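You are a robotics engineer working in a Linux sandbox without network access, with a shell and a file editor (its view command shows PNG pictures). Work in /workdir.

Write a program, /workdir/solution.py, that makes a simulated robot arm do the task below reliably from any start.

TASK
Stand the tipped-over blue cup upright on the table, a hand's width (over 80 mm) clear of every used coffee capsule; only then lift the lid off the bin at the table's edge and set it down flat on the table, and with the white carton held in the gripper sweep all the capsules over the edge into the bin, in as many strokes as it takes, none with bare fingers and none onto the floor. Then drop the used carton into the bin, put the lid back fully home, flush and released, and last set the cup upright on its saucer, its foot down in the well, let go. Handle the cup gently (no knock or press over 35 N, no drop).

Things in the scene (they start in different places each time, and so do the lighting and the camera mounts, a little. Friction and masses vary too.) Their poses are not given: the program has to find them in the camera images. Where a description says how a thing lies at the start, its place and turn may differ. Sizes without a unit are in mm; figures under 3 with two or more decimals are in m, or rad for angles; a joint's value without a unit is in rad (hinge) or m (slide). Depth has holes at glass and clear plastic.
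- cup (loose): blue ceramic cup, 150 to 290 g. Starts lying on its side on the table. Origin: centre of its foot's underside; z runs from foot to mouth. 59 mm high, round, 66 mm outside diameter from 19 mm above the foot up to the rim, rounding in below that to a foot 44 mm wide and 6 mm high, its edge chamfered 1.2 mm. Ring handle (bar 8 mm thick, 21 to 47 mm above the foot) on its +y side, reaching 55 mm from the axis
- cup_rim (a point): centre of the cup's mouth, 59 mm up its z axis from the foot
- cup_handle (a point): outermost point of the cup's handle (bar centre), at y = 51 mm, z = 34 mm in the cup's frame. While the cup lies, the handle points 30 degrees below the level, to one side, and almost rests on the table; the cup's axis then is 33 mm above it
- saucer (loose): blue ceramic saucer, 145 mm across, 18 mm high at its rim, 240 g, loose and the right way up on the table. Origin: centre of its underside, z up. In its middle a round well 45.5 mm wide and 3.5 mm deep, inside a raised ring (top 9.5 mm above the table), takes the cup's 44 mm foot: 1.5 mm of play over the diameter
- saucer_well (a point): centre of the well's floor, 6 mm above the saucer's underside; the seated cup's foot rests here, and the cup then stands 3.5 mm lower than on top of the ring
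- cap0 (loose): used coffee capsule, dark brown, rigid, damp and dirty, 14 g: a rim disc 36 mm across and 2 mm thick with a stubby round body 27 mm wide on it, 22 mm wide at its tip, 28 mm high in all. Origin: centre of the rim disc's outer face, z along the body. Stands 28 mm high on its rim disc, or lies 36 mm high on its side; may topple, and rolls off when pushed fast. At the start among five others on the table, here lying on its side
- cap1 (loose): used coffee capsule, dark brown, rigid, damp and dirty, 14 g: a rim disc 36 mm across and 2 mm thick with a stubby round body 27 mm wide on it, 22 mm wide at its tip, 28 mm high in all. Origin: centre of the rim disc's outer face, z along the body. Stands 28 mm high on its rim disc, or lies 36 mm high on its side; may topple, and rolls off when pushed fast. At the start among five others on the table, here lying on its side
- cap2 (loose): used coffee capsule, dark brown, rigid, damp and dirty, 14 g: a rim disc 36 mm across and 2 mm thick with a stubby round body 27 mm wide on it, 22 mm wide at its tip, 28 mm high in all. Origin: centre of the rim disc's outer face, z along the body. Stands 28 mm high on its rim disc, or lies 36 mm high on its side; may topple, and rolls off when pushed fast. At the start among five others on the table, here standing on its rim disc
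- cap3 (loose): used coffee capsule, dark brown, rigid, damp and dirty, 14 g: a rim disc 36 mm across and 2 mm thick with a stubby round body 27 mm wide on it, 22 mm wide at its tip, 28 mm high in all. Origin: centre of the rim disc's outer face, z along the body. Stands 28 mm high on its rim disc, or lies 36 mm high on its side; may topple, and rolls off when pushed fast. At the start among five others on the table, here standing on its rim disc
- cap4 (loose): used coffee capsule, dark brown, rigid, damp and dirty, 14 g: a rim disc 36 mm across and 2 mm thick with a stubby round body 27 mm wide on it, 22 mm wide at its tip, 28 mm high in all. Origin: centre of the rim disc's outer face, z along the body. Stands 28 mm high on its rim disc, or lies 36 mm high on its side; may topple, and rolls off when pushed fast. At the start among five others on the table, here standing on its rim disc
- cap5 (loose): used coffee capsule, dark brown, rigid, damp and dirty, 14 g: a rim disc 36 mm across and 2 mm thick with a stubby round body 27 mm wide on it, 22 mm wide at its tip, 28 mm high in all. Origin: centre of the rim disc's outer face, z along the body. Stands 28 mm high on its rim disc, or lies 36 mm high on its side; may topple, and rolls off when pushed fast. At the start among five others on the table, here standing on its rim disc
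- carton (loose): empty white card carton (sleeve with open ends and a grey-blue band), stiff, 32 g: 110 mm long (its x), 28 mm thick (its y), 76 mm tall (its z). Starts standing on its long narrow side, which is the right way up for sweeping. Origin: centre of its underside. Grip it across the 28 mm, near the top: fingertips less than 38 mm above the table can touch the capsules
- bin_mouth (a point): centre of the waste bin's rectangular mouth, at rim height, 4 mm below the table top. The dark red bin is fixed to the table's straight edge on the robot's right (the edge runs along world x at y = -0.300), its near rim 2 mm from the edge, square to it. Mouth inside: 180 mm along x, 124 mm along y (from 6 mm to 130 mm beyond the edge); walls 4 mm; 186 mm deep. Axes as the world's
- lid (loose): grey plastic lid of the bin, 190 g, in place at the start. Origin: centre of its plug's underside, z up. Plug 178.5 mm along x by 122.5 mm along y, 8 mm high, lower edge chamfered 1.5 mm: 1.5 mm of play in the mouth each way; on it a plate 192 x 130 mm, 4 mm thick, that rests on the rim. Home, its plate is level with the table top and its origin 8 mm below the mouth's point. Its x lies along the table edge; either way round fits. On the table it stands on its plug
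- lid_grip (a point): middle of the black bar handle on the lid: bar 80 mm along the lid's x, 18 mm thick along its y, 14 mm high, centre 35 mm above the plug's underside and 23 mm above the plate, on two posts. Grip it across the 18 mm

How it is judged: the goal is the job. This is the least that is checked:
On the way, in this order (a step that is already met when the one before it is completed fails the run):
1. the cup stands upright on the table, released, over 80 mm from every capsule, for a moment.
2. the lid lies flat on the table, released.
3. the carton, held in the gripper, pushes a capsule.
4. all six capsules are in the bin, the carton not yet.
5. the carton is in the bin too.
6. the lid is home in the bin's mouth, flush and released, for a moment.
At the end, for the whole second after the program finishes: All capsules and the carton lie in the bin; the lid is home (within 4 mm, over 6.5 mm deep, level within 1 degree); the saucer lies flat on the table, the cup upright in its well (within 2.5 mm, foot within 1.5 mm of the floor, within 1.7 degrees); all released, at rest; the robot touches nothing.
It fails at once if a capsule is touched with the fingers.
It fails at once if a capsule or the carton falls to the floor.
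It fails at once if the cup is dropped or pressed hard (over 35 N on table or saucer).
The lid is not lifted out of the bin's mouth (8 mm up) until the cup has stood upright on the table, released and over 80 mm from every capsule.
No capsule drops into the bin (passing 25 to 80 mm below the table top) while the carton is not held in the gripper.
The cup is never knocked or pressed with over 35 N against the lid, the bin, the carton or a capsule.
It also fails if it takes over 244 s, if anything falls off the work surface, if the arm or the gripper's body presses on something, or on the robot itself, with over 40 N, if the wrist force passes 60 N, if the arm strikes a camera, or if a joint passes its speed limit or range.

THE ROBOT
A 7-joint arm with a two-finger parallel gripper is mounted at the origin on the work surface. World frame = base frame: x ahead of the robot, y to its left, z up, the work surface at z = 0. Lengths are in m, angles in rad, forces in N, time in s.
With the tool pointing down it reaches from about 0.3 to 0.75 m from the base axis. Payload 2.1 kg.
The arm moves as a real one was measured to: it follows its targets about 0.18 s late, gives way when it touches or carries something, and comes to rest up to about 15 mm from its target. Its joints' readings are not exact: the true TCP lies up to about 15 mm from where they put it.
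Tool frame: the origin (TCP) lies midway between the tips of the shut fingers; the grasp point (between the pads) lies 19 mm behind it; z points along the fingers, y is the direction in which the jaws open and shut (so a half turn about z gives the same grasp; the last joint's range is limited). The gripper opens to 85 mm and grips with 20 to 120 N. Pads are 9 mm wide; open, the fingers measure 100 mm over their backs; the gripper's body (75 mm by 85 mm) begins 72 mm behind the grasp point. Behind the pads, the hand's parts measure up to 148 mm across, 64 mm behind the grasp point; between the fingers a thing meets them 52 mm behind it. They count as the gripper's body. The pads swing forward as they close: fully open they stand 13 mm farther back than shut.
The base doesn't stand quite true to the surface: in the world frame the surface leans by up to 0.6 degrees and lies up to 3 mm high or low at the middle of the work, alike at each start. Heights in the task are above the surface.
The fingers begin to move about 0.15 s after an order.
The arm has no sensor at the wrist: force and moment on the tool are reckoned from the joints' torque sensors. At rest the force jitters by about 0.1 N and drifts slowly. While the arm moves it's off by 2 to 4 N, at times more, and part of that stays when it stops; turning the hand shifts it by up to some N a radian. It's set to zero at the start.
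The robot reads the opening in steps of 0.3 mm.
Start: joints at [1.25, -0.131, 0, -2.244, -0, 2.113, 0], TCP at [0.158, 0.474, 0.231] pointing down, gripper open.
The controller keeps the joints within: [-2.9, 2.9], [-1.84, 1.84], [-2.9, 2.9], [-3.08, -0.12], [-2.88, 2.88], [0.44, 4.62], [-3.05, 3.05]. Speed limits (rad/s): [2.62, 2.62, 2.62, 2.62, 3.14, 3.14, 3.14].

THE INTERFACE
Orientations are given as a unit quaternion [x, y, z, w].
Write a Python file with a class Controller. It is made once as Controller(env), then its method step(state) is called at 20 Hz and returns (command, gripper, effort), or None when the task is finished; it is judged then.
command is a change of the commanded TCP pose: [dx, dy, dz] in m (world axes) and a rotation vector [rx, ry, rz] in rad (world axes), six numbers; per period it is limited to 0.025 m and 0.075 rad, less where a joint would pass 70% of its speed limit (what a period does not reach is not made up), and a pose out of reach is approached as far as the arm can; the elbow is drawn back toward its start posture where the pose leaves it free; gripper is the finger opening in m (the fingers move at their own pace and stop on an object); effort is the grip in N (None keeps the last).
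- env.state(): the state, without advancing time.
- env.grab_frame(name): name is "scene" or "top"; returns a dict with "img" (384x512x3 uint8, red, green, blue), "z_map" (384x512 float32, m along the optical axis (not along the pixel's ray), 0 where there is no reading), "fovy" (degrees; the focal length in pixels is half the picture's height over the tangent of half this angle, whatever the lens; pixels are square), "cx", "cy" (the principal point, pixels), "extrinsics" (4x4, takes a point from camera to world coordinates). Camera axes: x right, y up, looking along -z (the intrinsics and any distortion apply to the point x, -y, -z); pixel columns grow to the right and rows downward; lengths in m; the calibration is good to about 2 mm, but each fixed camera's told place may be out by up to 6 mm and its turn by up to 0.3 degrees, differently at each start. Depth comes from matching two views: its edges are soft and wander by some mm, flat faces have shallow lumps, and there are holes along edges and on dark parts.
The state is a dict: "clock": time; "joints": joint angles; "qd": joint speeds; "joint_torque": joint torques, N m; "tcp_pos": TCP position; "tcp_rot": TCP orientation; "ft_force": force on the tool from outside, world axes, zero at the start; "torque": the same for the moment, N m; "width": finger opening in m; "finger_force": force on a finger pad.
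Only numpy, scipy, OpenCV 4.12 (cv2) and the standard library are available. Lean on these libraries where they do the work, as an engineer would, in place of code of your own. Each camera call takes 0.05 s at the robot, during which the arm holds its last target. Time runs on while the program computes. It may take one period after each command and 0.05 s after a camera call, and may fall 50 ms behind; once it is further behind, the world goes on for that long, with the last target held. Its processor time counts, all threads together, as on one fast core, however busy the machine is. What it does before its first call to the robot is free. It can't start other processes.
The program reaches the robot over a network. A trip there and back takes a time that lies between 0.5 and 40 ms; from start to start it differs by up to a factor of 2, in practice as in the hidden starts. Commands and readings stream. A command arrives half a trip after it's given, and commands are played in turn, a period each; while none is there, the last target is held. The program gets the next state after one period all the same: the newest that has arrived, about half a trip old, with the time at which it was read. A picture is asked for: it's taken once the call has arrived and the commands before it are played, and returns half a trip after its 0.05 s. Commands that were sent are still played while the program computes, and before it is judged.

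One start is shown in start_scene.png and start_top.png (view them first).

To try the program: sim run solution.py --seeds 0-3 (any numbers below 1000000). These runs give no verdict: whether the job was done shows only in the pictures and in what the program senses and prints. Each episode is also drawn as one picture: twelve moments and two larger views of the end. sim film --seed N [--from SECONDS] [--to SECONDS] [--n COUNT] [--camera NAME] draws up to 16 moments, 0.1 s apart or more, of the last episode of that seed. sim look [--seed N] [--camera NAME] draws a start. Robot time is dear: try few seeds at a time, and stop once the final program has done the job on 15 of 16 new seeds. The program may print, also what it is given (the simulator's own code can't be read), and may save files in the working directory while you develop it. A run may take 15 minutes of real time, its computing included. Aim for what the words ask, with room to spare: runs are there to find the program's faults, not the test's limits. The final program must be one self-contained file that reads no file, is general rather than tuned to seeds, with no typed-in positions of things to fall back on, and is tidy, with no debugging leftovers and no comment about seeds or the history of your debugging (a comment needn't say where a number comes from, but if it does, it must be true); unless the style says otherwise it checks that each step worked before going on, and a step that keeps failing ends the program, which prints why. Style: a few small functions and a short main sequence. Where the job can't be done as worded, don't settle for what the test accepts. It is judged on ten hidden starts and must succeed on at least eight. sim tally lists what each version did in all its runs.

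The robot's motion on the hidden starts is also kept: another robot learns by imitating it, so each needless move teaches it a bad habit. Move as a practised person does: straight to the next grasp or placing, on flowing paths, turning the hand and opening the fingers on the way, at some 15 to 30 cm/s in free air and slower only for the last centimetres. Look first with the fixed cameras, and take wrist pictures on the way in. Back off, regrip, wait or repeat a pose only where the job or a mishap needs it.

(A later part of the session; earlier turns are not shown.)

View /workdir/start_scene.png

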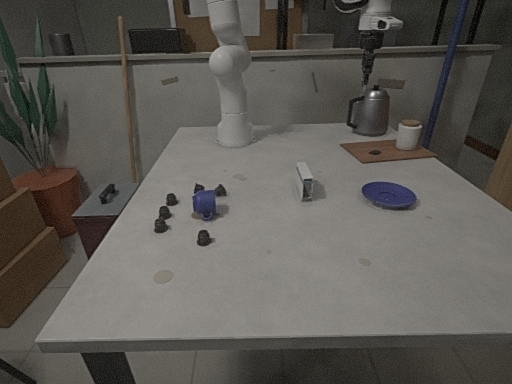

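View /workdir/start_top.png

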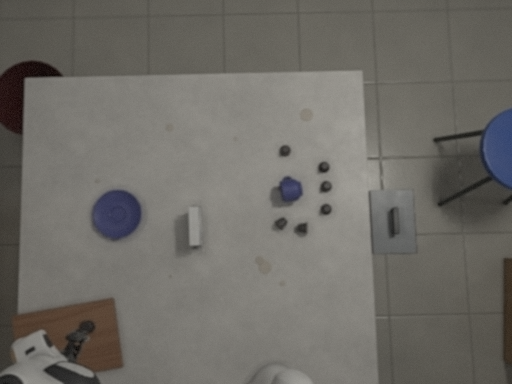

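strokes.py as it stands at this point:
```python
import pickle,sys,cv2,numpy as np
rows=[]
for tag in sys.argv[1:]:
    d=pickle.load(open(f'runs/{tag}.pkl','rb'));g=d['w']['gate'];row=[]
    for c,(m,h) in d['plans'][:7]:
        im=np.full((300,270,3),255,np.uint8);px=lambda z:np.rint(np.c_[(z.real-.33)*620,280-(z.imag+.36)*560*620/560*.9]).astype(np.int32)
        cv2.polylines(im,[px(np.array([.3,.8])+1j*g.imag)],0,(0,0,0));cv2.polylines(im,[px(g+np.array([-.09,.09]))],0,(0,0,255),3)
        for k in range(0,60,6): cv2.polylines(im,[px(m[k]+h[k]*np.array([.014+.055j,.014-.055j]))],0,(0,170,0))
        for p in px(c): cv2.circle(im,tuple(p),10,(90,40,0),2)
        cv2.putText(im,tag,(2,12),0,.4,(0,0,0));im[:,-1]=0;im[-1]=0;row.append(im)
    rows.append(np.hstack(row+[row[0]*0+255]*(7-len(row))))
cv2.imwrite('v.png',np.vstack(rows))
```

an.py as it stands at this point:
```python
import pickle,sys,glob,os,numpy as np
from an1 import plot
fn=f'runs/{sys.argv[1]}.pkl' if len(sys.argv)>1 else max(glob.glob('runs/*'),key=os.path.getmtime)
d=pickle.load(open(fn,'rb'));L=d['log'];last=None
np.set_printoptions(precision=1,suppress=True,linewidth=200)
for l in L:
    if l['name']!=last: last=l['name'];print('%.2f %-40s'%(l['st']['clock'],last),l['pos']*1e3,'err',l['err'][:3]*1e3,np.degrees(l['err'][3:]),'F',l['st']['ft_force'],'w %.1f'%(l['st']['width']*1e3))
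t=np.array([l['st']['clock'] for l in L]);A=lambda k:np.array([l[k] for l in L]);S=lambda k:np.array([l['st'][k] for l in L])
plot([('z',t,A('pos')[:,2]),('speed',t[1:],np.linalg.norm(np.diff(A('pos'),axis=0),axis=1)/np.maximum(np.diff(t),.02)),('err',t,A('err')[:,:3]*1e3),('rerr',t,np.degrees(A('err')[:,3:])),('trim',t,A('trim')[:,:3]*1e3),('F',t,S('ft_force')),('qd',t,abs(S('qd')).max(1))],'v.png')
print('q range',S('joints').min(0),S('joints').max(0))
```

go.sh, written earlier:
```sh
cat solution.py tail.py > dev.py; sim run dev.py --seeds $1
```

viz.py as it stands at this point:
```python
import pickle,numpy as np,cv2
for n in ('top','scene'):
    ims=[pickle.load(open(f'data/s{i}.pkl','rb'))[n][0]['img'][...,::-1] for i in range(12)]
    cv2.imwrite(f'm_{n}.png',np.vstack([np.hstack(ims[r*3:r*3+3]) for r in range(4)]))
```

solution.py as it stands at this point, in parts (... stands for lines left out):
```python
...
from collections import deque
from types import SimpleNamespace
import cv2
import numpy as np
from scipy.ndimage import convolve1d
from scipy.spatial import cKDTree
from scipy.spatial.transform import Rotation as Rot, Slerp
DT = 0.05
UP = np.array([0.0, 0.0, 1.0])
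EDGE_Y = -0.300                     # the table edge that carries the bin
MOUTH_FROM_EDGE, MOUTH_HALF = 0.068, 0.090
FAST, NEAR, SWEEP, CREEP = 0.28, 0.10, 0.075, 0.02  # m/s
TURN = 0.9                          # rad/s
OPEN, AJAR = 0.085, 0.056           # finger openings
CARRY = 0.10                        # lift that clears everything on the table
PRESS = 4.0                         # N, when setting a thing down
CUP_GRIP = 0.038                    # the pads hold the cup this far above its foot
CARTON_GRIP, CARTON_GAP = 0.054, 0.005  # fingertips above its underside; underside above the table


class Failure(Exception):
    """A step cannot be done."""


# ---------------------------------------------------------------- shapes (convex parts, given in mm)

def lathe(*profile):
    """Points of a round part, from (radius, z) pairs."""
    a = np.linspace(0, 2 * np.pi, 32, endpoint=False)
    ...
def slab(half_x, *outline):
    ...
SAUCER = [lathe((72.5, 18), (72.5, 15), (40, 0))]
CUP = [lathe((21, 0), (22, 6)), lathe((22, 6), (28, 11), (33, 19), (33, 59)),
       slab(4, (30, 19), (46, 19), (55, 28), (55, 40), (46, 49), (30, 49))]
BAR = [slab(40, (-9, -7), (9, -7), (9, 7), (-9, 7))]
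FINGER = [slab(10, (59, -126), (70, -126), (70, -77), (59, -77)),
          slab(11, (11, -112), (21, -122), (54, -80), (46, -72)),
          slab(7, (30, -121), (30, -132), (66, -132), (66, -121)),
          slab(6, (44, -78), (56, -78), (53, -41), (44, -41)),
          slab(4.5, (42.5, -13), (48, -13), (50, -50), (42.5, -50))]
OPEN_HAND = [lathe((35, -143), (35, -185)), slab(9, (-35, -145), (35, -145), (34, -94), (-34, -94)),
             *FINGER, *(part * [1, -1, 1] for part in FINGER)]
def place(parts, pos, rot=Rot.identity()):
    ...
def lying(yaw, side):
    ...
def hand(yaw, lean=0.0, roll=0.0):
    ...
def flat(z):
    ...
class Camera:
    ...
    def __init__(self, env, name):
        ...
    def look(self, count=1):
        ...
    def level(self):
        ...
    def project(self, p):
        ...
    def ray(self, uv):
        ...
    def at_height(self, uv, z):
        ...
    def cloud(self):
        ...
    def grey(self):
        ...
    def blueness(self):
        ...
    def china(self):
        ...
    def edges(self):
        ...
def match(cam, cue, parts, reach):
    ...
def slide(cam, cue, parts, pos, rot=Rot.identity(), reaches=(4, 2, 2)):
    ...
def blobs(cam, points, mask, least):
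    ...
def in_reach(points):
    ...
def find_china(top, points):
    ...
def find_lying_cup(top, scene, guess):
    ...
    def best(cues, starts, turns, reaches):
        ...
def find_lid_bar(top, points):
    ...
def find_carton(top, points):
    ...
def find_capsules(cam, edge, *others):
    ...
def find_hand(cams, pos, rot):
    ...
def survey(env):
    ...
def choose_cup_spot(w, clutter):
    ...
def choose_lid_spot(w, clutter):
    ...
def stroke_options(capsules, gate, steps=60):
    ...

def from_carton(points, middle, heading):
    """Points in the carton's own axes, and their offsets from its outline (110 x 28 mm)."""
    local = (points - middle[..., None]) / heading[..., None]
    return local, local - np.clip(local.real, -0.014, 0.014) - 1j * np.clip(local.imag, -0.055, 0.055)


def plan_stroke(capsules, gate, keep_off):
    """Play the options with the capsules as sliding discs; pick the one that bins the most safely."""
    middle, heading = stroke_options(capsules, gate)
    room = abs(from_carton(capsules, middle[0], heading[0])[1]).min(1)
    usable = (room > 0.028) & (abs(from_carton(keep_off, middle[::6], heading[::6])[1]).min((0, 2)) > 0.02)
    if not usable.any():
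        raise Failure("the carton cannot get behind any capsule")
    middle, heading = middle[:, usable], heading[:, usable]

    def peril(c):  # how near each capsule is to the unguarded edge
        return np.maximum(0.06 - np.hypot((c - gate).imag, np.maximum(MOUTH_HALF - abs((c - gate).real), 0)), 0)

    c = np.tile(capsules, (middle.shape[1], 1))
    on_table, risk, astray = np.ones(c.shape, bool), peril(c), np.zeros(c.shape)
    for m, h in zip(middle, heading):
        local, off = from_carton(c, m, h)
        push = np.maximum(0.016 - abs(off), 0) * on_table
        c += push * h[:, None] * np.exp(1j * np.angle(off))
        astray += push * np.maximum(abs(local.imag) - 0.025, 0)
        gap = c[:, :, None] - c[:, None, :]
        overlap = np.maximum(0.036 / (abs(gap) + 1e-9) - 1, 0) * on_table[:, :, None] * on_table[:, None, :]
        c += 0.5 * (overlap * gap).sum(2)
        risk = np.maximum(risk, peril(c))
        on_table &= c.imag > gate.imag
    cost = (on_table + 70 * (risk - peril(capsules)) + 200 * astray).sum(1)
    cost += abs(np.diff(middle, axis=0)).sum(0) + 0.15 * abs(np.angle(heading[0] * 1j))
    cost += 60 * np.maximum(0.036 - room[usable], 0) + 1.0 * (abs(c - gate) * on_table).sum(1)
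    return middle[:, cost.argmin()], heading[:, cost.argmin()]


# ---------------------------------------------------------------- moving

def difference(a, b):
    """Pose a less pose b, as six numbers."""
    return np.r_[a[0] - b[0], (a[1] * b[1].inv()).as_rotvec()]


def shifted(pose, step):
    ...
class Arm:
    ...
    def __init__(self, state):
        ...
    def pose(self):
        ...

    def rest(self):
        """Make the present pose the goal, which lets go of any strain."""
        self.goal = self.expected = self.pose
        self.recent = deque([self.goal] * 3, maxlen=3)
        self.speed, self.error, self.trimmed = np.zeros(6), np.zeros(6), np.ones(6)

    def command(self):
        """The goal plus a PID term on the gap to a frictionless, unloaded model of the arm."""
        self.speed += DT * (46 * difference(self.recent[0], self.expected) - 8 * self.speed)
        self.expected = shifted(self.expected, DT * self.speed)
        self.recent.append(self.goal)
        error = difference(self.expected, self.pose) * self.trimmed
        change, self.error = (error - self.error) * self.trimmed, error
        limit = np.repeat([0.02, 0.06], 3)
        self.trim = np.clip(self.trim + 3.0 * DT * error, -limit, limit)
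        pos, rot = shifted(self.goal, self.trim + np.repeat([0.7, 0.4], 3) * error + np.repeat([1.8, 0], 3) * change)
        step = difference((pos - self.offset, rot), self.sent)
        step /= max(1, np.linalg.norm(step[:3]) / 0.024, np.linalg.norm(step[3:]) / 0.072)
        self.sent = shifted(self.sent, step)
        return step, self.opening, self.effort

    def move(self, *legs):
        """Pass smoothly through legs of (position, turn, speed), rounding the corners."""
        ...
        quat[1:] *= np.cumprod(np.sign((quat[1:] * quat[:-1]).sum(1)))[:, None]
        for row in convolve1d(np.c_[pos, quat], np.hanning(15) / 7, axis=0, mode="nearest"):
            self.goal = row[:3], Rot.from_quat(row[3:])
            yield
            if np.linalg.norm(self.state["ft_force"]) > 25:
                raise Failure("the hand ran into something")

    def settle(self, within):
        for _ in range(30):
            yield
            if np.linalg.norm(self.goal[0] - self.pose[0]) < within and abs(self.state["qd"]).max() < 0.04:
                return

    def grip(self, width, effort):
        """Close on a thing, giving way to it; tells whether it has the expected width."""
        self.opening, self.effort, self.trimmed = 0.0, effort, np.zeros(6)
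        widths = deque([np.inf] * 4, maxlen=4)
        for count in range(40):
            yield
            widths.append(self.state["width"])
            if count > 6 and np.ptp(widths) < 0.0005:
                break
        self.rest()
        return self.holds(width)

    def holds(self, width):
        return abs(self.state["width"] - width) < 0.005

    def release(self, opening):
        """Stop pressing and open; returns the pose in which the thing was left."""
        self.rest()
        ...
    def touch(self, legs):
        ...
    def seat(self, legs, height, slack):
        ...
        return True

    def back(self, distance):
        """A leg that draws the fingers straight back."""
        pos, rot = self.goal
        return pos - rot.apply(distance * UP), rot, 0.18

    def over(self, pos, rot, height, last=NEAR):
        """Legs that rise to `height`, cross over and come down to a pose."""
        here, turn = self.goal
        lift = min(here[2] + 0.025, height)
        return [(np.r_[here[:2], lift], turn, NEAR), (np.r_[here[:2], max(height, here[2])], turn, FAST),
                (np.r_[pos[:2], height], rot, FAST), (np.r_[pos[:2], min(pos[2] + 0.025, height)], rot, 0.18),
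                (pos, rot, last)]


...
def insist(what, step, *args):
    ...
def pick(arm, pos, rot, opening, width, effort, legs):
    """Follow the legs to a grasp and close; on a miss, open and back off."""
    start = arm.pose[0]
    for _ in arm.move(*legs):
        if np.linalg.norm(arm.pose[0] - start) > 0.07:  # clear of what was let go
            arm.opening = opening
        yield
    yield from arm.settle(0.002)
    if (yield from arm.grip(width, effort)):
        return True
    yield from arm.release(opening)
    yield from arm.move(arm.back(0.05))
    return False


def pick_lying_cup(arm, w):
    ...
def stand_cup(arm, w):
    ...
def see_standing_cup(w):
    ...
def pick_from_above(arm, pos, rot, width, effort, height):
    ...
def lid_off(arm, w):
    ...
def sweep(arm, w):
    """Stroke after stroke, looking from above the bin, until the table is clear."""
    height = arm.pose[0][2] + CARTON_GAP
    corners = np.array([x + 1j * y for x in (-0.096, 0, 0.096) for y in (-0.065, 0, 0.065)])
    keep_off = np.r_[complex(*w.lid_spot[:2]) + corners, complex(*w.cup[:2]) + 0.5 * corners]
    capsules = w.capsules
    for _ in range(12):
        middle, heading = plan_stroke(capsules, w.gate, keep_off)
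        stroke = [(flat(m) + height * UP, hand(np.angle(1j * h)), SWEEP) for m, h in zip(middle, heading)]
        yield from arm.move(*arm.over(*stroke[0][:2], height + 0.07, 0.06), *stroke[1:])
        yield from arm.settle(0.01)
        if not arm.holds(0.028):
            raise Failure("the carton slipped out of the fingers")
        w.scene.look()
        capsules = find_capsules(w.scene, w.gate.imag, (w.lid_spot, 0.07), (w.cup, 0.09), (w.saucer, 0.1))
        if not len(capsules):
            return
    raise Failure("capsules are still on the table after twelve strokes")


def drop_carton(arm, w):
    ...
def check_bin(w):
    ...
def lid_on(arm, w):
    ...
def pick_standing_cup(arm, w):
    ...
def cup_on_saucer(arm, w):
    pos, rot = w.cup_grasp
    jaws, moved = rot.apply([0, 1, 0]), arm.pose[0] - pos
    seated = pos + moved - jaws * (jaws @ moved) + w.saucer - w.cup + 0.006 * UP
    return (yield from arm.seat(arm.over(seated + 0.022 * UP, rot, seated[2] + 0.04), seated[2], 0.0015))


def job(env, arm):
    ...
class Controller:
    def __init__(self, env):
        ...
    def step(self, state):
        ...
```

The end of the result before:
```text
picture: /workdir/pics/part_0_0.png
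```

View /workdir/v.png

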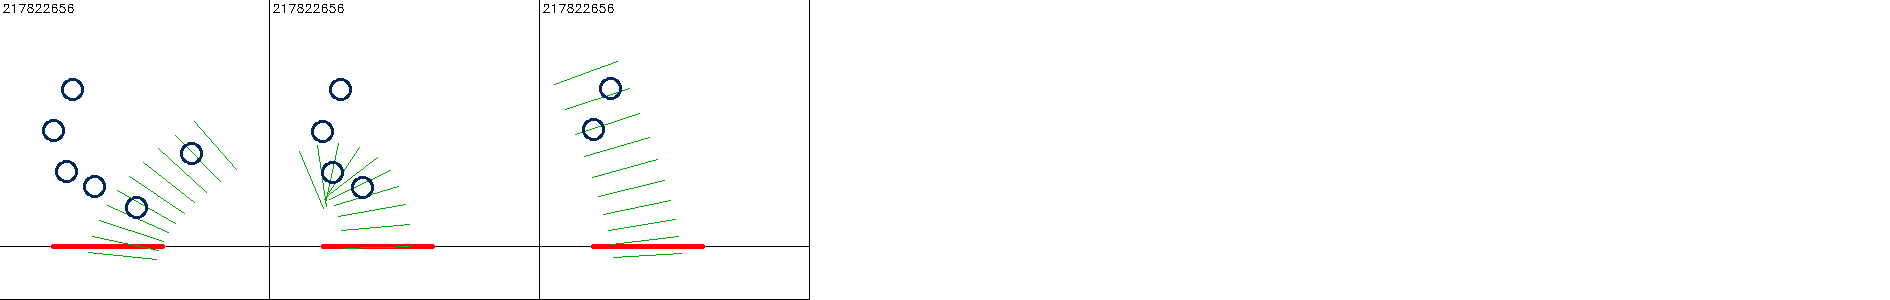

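```bash
cd /workdir; python3 - <<'E'
s=open('solution.py').read()
def rep(a,b):
    global s
    assert a in s,a
    s=s.replace(a,b)
def between(a,b,new):
    global s
    i=s.index(a);j=s.index(b,i);s=s[:i]+new+s[j:]
between("def plan_stroke(","# ---------------------------------------------------------------- moving",'''def peril(capsules, gate):
    """How far each capsule is inside the 60 mm strip along the unguarded edge."""
    c = capsules - gate
    return np.maximum(0.06 - np.hypot(c.imag, np.maximum(MOUTH_HALF - abs(c.real), 0)), 0)


def play_strokes(capsules, gate, middle, heading):
    """Slide the capsules as discs ahead of each stroke; returns what is left and a penalty for risk."""
    c = np.tile(capsules, (middle.shape[1], 1))
    left, worst, astray = np.ones(c.shape, bool), peril(c, gate), np.zeros(c.shape)
    for m, h in zip(middle, heading):
        local, off = from_carton(c, m, h)
        push = np.maximum(0.016 - abs(off), 0) * left
        c += push * h[:, None] * np.exp(1j * np.angle(off))
        astray += push * np.maximum(abs(local.imag) - 0.028, 0)  # pushed near an end, it may slip off
        gap = c[:, :, None] - c[:, None, :]
        overlap = np.maximum(0.036 / (abs(gap) + 1e-9) - 1, 0) * left[:, :, None] * left[:, None, :]
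        c += 0.5 * (overlap * gap).sum(2)
        worst = np.maximum(worst, peril(c, gate))
        left &= c.imag > gate.imag
    return c, left, (70 * (worst - peril(capsules, gate)) + 150 * astray).sum(1)


def plan_stroke(capsules, gate, keep_off):
    """The short, straight and safe stroke that leaves the least to do."""
    middle, heading = stroke_options(capsules, gate)
    room = abs(from_carton(capsules, middle[0], heading[0])[1]).min(1)
    usable = (room > 0.028) & (abs(from_carton(keep_off, middle[::6], heading[::6])[1]).min((0, 2)) > 0.02)
    if not usable.any():
        raise Failure("the carton cannot get behind any capsule")
    middle, heading, room = middle[:, usable], heading[:, usable], room[usable]
    ends, left, risk = play_strokes(capsules, gate, middle, heading)
    cost = risk + (left * (1 + 3 * abs(ends - gate))).sum(1) + 60 * np.maximum(0.036 - room, 0)
    cost += abs(np.diff(middle, axis=0)).sum(0) + 0.6 * np.angle(1j * heading[0]) ** 2
    return middle[:, cost.argmin()], heading[:, cost.argmin()]


''')
between("    def command(self):","        step = difference((pos - self.offset",'''    def command(self):
        """The goal plus a PID term on the gap to a frictionless, unloaded model of the arm."""
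        self.speed += DT * (42 * difference(self.recent[0], self.expected) - 8 * self.speed)
        self.expected = shifted(self.expected, DT * self.speed)
        self.recent.append(self.goal)
        error = difference(self.expected, self.pose) * self.trimmed
        change, self.error = (error - self.error) * self.trimmed, error
        calm = 1 / (1 + (np.linalg.norm(self.speed[:3]) / 0.055) ** 2)  # lag at speed is not worth trimming
        self.trim += DT * (calm * GAIN_I * error - 1.6 * (1 - calm) * self.trim)
        self.trim = np.clip(self.trim, -TRIM_LIMIT, TRIM_LIMIT)
        pos, rot = shifted(self.goal, self.trim + GAIN_P * error + GAIN_D * change)
''')
rep('''

class Failure''','''# Servo gains and trim limit, for position and for turn
GAIN_P, GAIN_I, GAIN_D, TRIM_LIMIT = np.repeat([(0.45, 0.35), (4.5, 3), (0.6, 0), (0.02, 0.06)], 3, axis=1)


class Failure''')
between("    def settle(","    def holds(",'''    def settle(self, within):
        for _ in range(30):
            before = self.pose[0]
            yield
            if np.linalg.norm(self.goal[0] - self.pose[0]) < within and np.linalg.norm(self.pose[0] - before) < 0.0006:
                return

    def grip(self, width, effort):
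        """Close softly on a thing, giving way to it; tells whether it has the expected width."""
        self.effort, self.trimmed = effort, np.zeros(6)
        for self.opening in np.arange(width + 0.009, width - 0.015, -0.003):
            yield
        self.opening = 0.0
        for _ in range(4):
            yield
        self.rest()
        return self.holds(width)

''')
rep("yield from arm.settle(0.002)","yield from arm.settle(0.0025)")
rep("def over(self, pos, rot, height, last=NEAR)","def over(self, pos, rot, height)")
rep("(pos, rot, last)]","(pos, rot, 0.055)]")
rep("height + 0.07, 0.06)","height + 0.07)")
rep("seated + 0.022 * UP, rot, seated[2] + 0.04)","seated + 0.024 * UP, rot, seated[2] + 0.045)")
open('solution.py','w').write(s)
E
cat > t10.py <<'E'
from solution import *
import pickle,os
class Env:
    def __init__(s,d): s.d=d;s.i=0
    def grab_frame(s,n): s.i+=1; return s.d[n][s.i%3]
for i in range(12):
    w=survey(Env(pickle.load(open(f'data/s{i}.pkl','rb'))));c=w.capsules;pl=[]
    while len(c) and len(pl)<7:
        m,h=plan_stroke(c,w.gate,np.array([5+0j]));pl.append((c,(m,h)));e,l,r=play_strokes(c,w.gate,m[:,None],h[:,None]);c=e[l]
    print(i,[len(p[0]) for p in pl],w.lid_spot.round(2));pickle.dump(dict(w=dict(gate=w.gate),plans=pl),open(f'runs/o{i}.pkl','wb'))
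E
python3 t10.py; python3 strokes.py o0 o1 o2 o3 o4 o5; cp v.png v1.png; python3 strokes.py o6 o7 o8 o9 o10 o11; python3 -c "
import cv2,numpy as np;cv2.imwrite('v.png',np.hstack([cv2.imread(f)[:,:1080] for f in('v1.png','v.png')]))"; rm runs/o*
```

View /workdir/v.png

```text
0 [6, 3, 1] [ 0.3  -0.18  0.  ]
1 [6, 3, 1] [0.64 0.04 0.  ]
2 [6, 3, 1] [ 0.28 -0.18  0.  ]
3 [6, 3] [ 0.28 -0.18  0.  ]
4 [6, 3, 1] [0.28 0.18 0.  ]
5 [6, 3] [0.22 0.24 0.  ]
6 [6, 3] [ 0.3  -0.18  0.  ]
7 [6, 3, 1] [0.68 0.08 0.  ]
8 [6, 3, 1] [0.26 0.2  0.  ]
9 [6, 3, 1] [ 0.3  -0.18  0.  ]
10 [6, 3, 1] [ 0.3  -0.18  0.  ]
11 [6, 3, 1] [0.7  0.04 0.  ]
```

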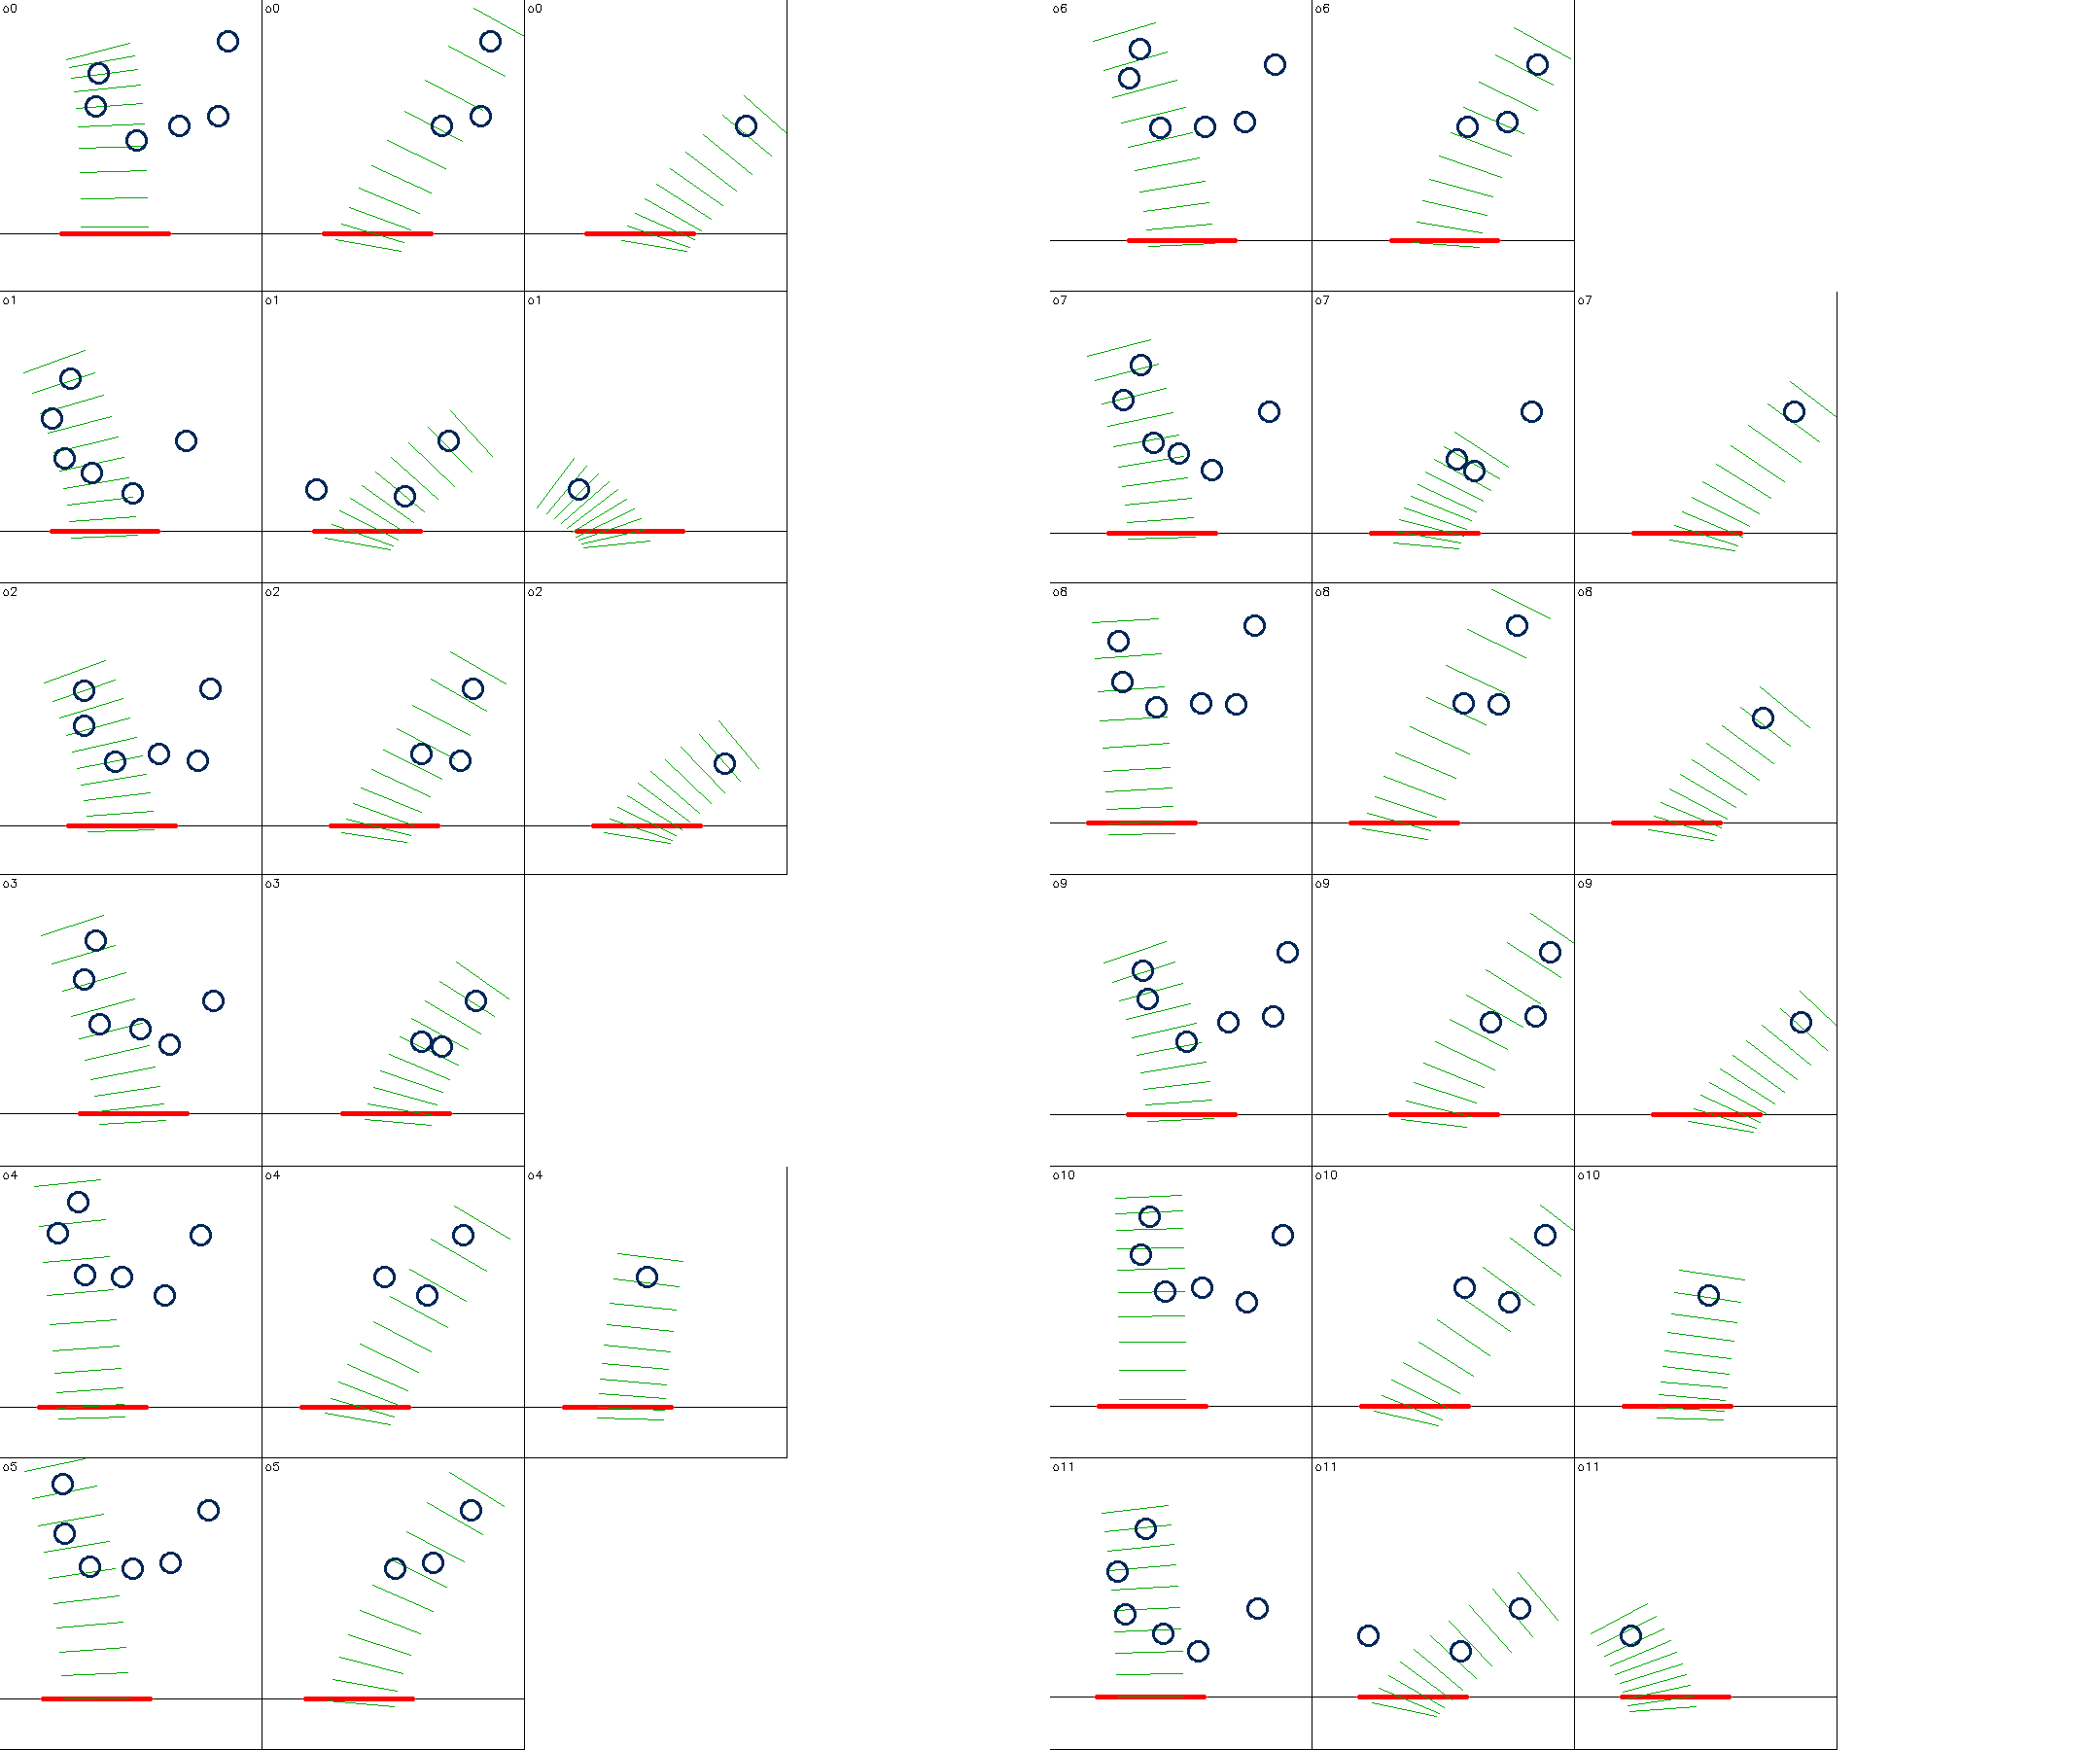

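```bash
cd /workdir; python3 - <<'E'
s=open('solution.py').read()
a="    return c, left, (70 * (worst - peril(capsules, gate)) + 150 * astray).sum(1)"
assert a in s
s=s.replace(a,"    jostled = left * np.minimum(abs(c - capsules) / 0.03, 1)\n    return c, left, (70 * (worst - peril(capsules, gate)) + 150 * astray + jostled).sum(1)")
open('solution.py','w').write(s)
E
time sh go.sh 1-4
```

```text
seed 1: ran (42.86 s, 0.26 s of it while the program computed)
  peaks (forces smoothed over 0.04 s; joint_speed as a share of its limit): {'wrist_N': 6.07, 'joint_speed': 0.42}
  printed:
    Stopped: the carton cannot get behind any capsule
    tag 218937671 strokes [6, 8] off [-11.6  14.6   5.6]
seed 2: ran (18.51 s, 0.15 s of it while the program computed)
  peaks (forces smoothed over 0.04 s; joint_speed as a share of its limit): {'wrist_N': 12.12, 'joint_speed': 0.45}
  printed:
    Stopped: the cup does not stand where it was put
    tag 218882170 strokes [] off [ 2.7 18.1  6.5]
seed 3: ran (47.62 s, 0.21 s of it while the program computed)
  peaks (forces smoothed over 0.04 s; joint_speed as a share of its limit): {'wrist_N': 5.74, 'joint_speed': 0.41}
  printed:
    Stopped: the carton cannot get behind any capsule
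    tag 218961160 strokes [6, 6, 2] off [-6.9 -0.7  2.9]
seed 4: ran (84.97 s, 0.23 s of it while the program computed)
  peaks (forces smoothed over 0.04 s; joint_speed as a share of its limit): {'wrist_N': 8.14, 'joint_speed': 0.44}
  printed:
    did not manage to seat the cup
    Stopped: nothing is there to set the load on
    tag 219142556 strokes [6, 4, 1] off [-10.2   6.    1.3]
    lid_on touch 0.2 end 0.2 search 0.00s xyerr [ 0.1 -0.1] moved [0. 0.]
    cup_on_saucer touch -9.8 end -9.8 search 9.55s xyerr [-0.2  1.9] moved [0. 0.]
seed 1 drawn, picture: /workdir/pics/film_22_1.png
seed 2 drawn, picture: /workdir/pics/film_22_2.png
seed 3 drawn, picture: /workdir/pics/film_22_3.png
seed 4 drawn, picture: /workdir/pics/film_22_4.png
4 run

real	5m22.913s
user	0m0.063s
sys	0m0.016s
```

View /workdir/pics/film_22_1.png

View /workdir/pics/film_22_2.png

View /workdir/pics/film_22_4.png

```bash
cd /workdir; python3 an.py 218882170;  python3 an.py 219142556; python3 -c "
import pickle,numpy as np
for t in ('218937671','218961160'):
    d=pickle.load(open(f'runs/{t}.pkl','rb'));print(d['w']['lid_spot']);[print(np.round(c,3)) for c,_ in d['plans']]"
```

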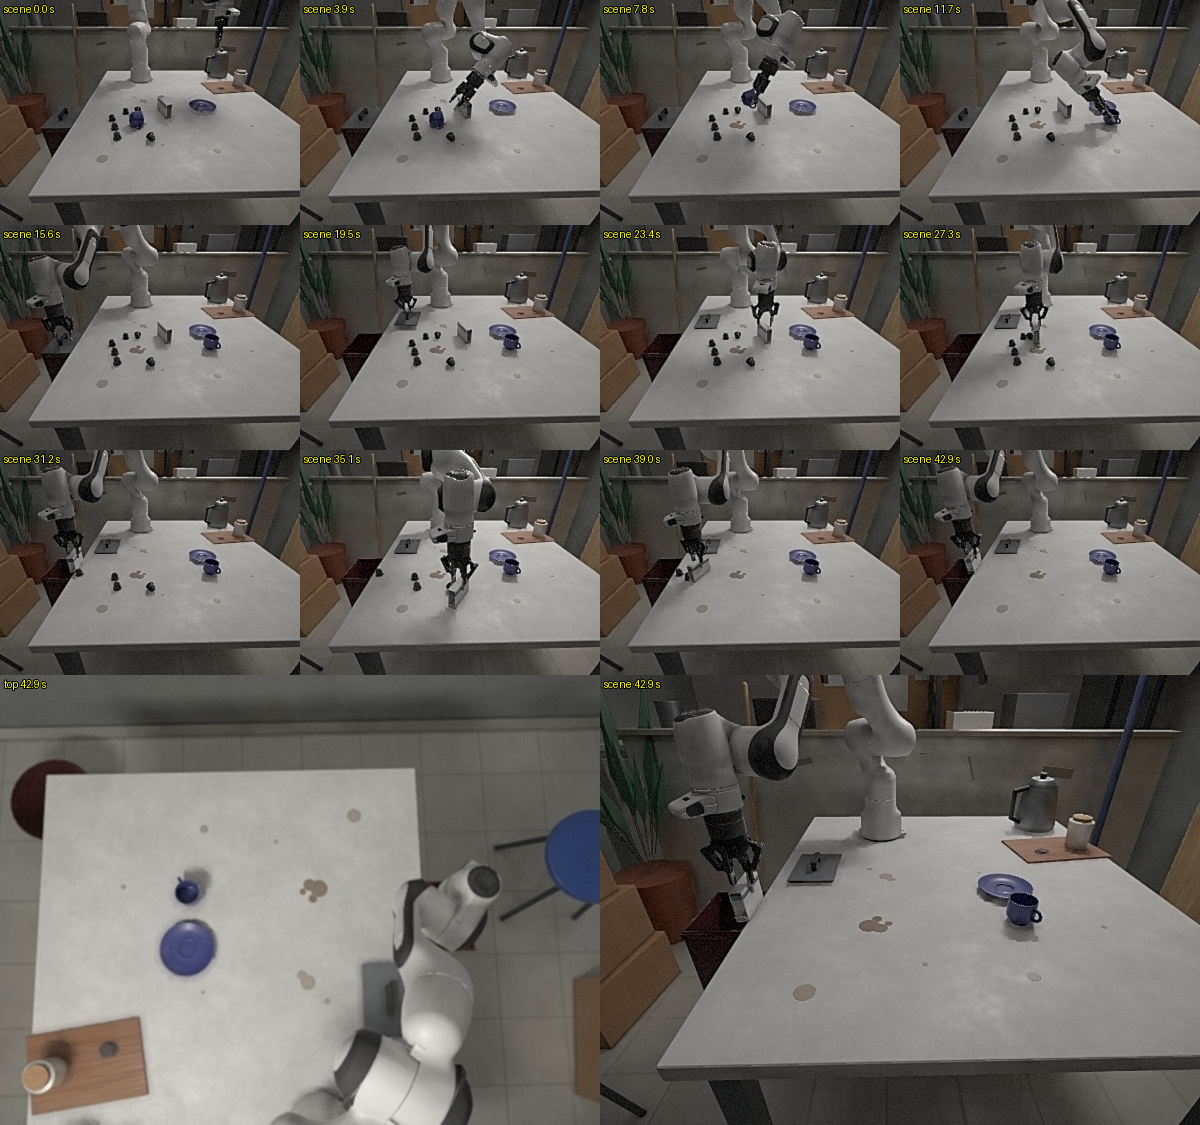

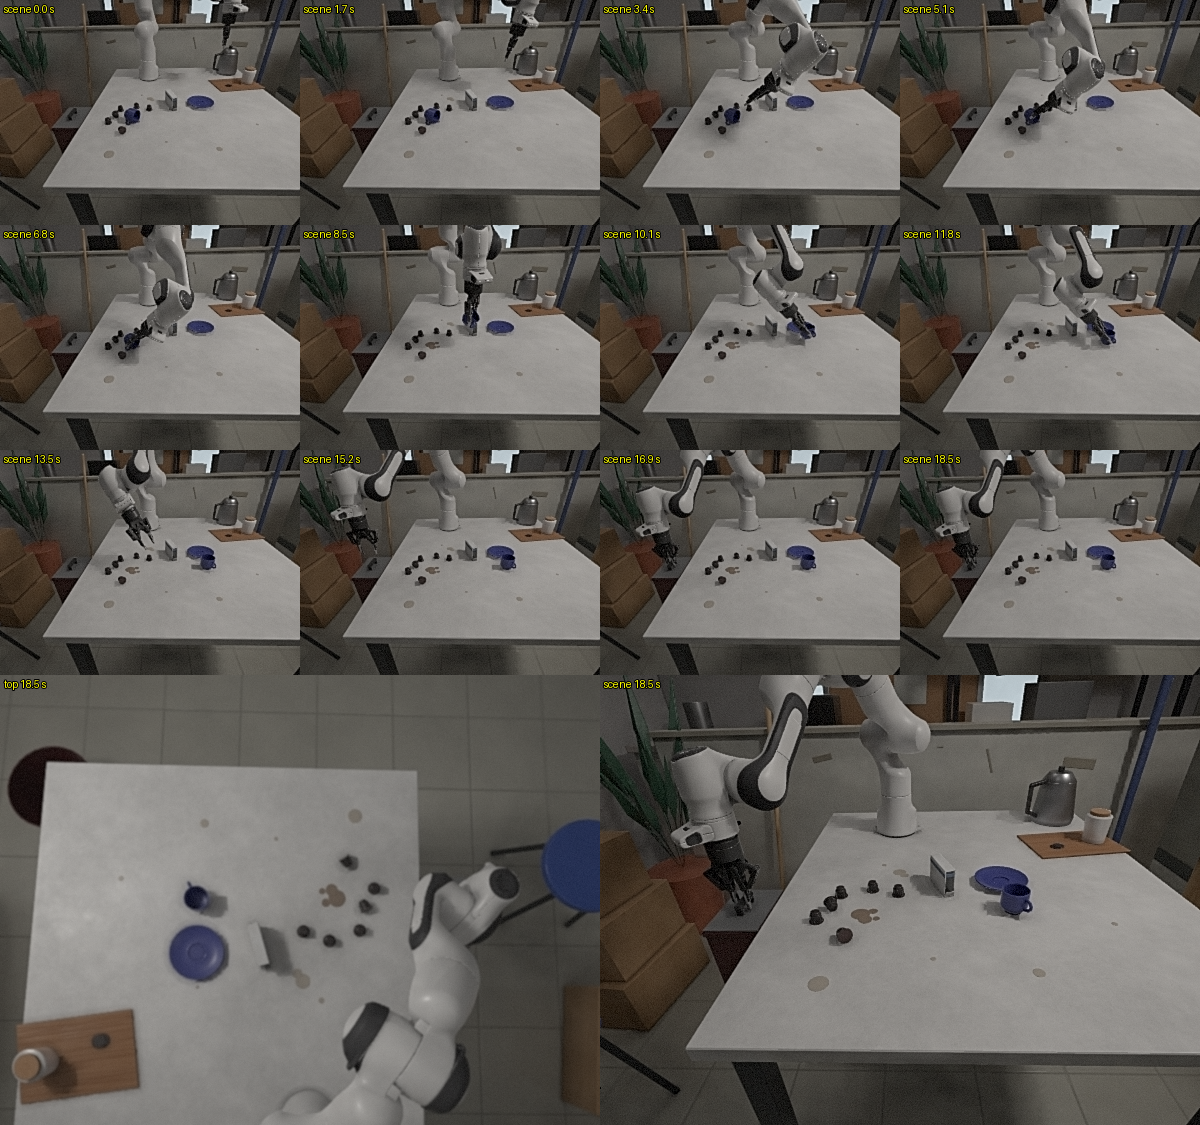

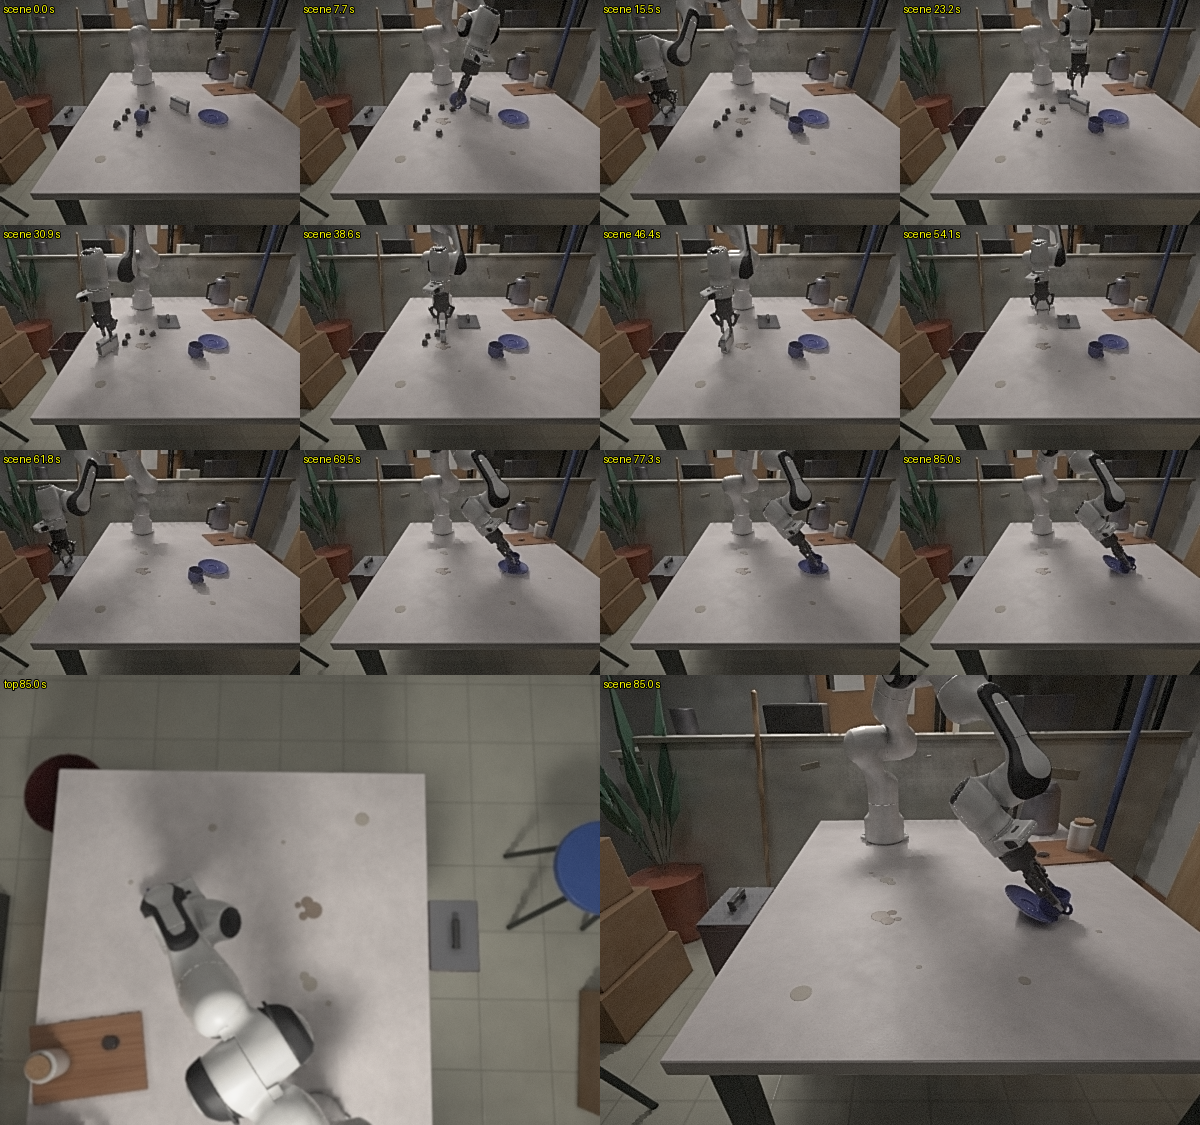

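```text
0.00 pick_lying_cup/move                      [157.6 474.3 230.1] err [0. 0. 0.] [0. 0. 0.] F [0. 0. 0.] w 85.3
3.88 pick_lying_cup/settle                    [615.8 -11.5  72.5] err [ 0.4  3.4 -1.6] [ 0.2  0.2 -0.3] F [-0.  -0.8  1.4] w 84.9
4.12 pick_lying_cup/pick                      [616.7   2.8  74.2] err [0. 0. 0.] [0. 0. 0.] F [ 0.5 -0.9  1.6] w 84.9
5.95 pick_lying_cup/pick/settle               [590.1 -62.6  18.3] err [ 0.5  0.7 -1. ] [-0.   0.5  0.1] F [-0.6 -0.4  1.3] w 84.9
6.00 pick_lying_cup/pick/grip                 [589.9 -62.7  18. ] err [ 0.7  1.2 -0.7] [-0.   0.5  0.1] F [-0.4 -0.4  1.4] w 84.9
6.60 stand_cup/touch                          [591.  -61.8  19.9] err [0. 0. 0.] [0. 0. 0.] F [-0.9 -0.6  2.1] w 65.0
11.45 stand_cup/release                        [569.8 340.2  23.1] err [0. 0. 0.] [0. 0. 0.] F [-0.3 -2.5  0.8] w 65.0
11.75 pick_from_above/pick                     [570.5 340.8  23.1] err [ 0.6  0.6 -0. ] [ 0.1 -0.1 -0.1] F [ 0.3 -2.2 -0.3] w 83.2
15.90 pick_from_above/pick/settle              [ 547.7 -361.4   12.5] err [-3.4  4.1  0.6] [0.5 0.2 0.5] F [-1.7  0.2  0.3] w 55.9
16.35 pick_from_above/pick/grip                [ 550.9 -365.3   11.1] err [-0.2  0.3  0.4] [0.1 0.  0.2] F [-1.1 -0.3  0.7] w 55.9
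16.95                                          [ 552.4 -360.2   10.4] err [0. 0. 0.] [0. 0. 0.] F [-4.2  2.4  4.9] w 16.2
q range [-0.5 -0.1 -0.3 -2.3 -0.4  1.6 -2.3] [ 1.3  0.9  0.3 -1.3  1.3  2.6  0. ]
0.00 pick_lying_cup/move                      [157.6 474.3 230.1] err [0. 0. 0.] [0. 0. 0.] F [0. 0. 0.] w 85.3
3.47 pick_lying_cup/settle                    [558.4  70.   73. ] err [-1.9  2.7 -2.2] [ 0.2  0.3 -0.6] F [3.5 1.8 1.1] w 84.9
3.62 pick_lying_cup/pick                      [547.5  74.1  71.5] err [0. 0. 0.] [0. 0. 0.] F [3.3 2.1 1.2] w 84.9
5.34 pick_lying_cup/pick/settle               [551.8  14.6  19.8] err [-1.   1.7  0.3] [0.2 0.8 0.1] F [1.8 2.2 0.7] w 84.9
5.54 pick_lying_cup/pick/grip                 [552.3  14.1  19.2] err [-0.3  2.7  1.3] [0.1 0.5 0.1] F [1.8 2.7 1. ] w 84.9
6.14 stand_cup/touch                          [553.2  13.   19.1] err [0. 0. 0.] [0. 0. 0.] F [1.2 3.2 2.3] w 64.7
10.79 stand_cup/release                        [634.6 282.4  24.2] err [0. 0. 0.] [0. 0. 0.] F [-0.3 -0.  -0.2] w 64.7
11.09 pick_from_above/pick                     [635.4 283.   23.1] err [ 0.8  0.6 -1.1] [ 0.2 -0.1 -0. ] F [ 0.6  0.4 -0.8] w 83.9
15.09 pick_from_above/pick/settle              [ 479.6 -364.2   13.1] err [-3.4  4.1  0.9] [0.5 0.1 0.4] F [ 1.7  1.6 -0. ] w 55.9
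15.54 pick_from_above/pick/grip                [ 483.  -367.7   11.1] err [-0.   0.6  0.5] [0.1 0.  0.2] F [1.9 2.3 0.4] w 55.9
16.14 lid_off/touch                            [ 483.3 -371.5   10.5] err [0. 0. 0.] [0. 0. 0.] F [0.4 2.5 1. ] w 15.8
21.37 lid_off/release                          [282.1 179.9  17.9] err [0. 0. 0.] [0. 0. 0.] F [-1.5  3.6  5.7] w 15.8
21.67 pick_from_above/pick                     [283.4 180.4  18. ] err [1.3 0.5 0.1] [-0.1 -0.3  0. ] F [-0.3  4.4  1.1] w 35.4
24.02 pick_from_above/pick/settle              [448.3 216.   55.7] err [-4.5 -0.2  0.6] [ 0.2  0.5 -0.7] F [-0.3  1.7  0.4] w 55.9
24.32 pick_from_above/pick/grip                [450.6 216.3  55.2] err [-1.7  0.3  1.9] [ 0.1  0.1 -0.4] F [-0.4  1.8  0.8] w 55.9
24.92 sweep/move                               [453.  215.7  54.1] err [0. 0. 0.] [0. 0. 0.] F [-0.7  2.3  0.9] w 26.3
33.87 sweep/settle                             [ 481.2 -316.5   57. ] err [-2.4  3.8 -2.1] [ 0.3  0.2 -1.1] F [1.8 2.8 0. ] w 25.9
33.92 sweep/move                               [ 481.4 -316.8   57.2] err [-1.8  4.2 -1.9] [ 0.3  0.1 -1.4] F [1.3 3.1 0. ] w 25.9
43.28 sweep/settle                             [ 481.3 -317.7   57.8] err [-1.5  1.4 -1.2] [-0.5  0.  -0.3] F [ 2.   3.  -1.9] w 25.9
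43.43 sweep/move                               [ 482.  -319.8   58.2] err [-1.   1.9 -0.9] [-0.5  0.  -0.1] F [ 1.5  3.7 -1.4] w 25.9
50.19 sweep/settle                             [ 501.7 -318.4   58. ] err [-1.5  1.  -1. ] [-0.5 -0.  -0.5] F [ 1.   2.9 -0.1] w 25.9
50.29 drop_carton/move                         [ 502.  -319.4   58.1] err [-1.   1.8 -0.9] [-0.5 -0.  -0.6] F [ 1.2  2.9 -0.3] w 25.9
51.60 drop_carton/release                      [ 480.8 -367.2   20.1] err [0. 0. 0.] [0. 0. 0.] F [ 1.8  3.6 -0.3] w 25.9
51.90 pick_from_above/pick                     [ 480.9 -367.5   18.3] err [ 0.  -0.3 -1.8] [ 0. -0.  0.] F [2.  3.2 0.2] w 45.8
55.40 pick_from_above/pick/settle              [279.6 177.5  19.8] err [-3.5 -3.3  0.8] [-0.1  0.2  0.3] F [ 1.   3.8 -0.9] w 55.9
55.70 pick_from_above/pick/grip                [282.5 179.6  19.3] err [-0.8 -0.5  2.1] [-0.2 -0.2  0.3] F [ 1.2  3.4 -0.6] w 55.9
56.30 lid_on/seat/touch                        [283.5 181.1  18.3] err [0. 0. 0.] [0. 0. 0.] F [0.6 3.5 1.2] w 15.8
61.50 release                                  [ 483.6 -371.6   11. ] err [0. 0. 0.] [0. 0. 0.] F [-4.1  5.3  6.9] w 15.8
61.80 pick_standing_cup/pick                   [ 484.6 -371.4   11.1] err [1.  0.1 0.1] [ 0.1 -0.2  0. ] F [ 0.6  2.4 -0.1] w 35.4
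66.28 pick_standing_cup/pick/settle            [630.6 281.1  25.6] err [-4.  -0.2 -0.1] [0.  0.7 0.2] F [ 1.5  0.5 -1. ] w 84.9
66.58 pick_standing_cup/pick/grip              [634.3 281.9  25.2] err [-0.9 -1.2  1.4] [0.1 0.4 0. ] F [ 1.4  0.5 -1.6] w 84.9
67.17 cup_on_saucer/seat/touch                 [636.4 282.9  25.7] err [0. 0. 0.] [0. 0. 0.] F [ 1.2 -0.6 -0.1] w 65.0
70.12 cup_on_saucer/seat                       [531.3 391.   35.2] err [1.6 1.5 3.4] [ 0.2 -0.  -0.1] F [ 1.  -0.8  1.2] w 65.0
79.67 cup_on_saucer/seat/touch                 [538.9 383.8  35.6] err [ 1.5 -1.3  6.7] [ 0.  -0.7  0.4] F [ 0.2 -0.   1.2] w 65.0
83.47                                          [549.4 456.4  31.9] err [-0.2  1.9 10.3] [ 0.3 -0.   0. ] F [0.2 1.3 2.4] w 65.0
q range [-0.6 -0.5 -0.3 -2.9 -0.6  1.8 -2.4] [ 1.3  0.7  0.6 -1.5  1.7  2.8  0.6]
[ 0.3  -0.18  0.  ]
[0.493+0.007j 0.691-0.071j 0.628-0.089j 0.708+0.067j 0.489-0.054j
 0.555-0.117j]
[0.707+0.066j 0.692-0.07j  0.625-0.09j  0.587-0.257j 0.37 -0.227j
 0.358-0.128j 0.375-0.19j  0.569-0.299j]
[ 0.28 -0.18  0.  ]
[0.469-0.12j  0.468-0.055j 0.521-0.187j 0.657-0.184j 0.593-0.171j
 0.679-0.052j]
[0.682-0.054j 0.659-0.181j 0.593-0.171j 0.346-0.131j 0.334-0.235j
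 0.561-0.181j]
[0.659-0.184j 0.348-0.228j]
```

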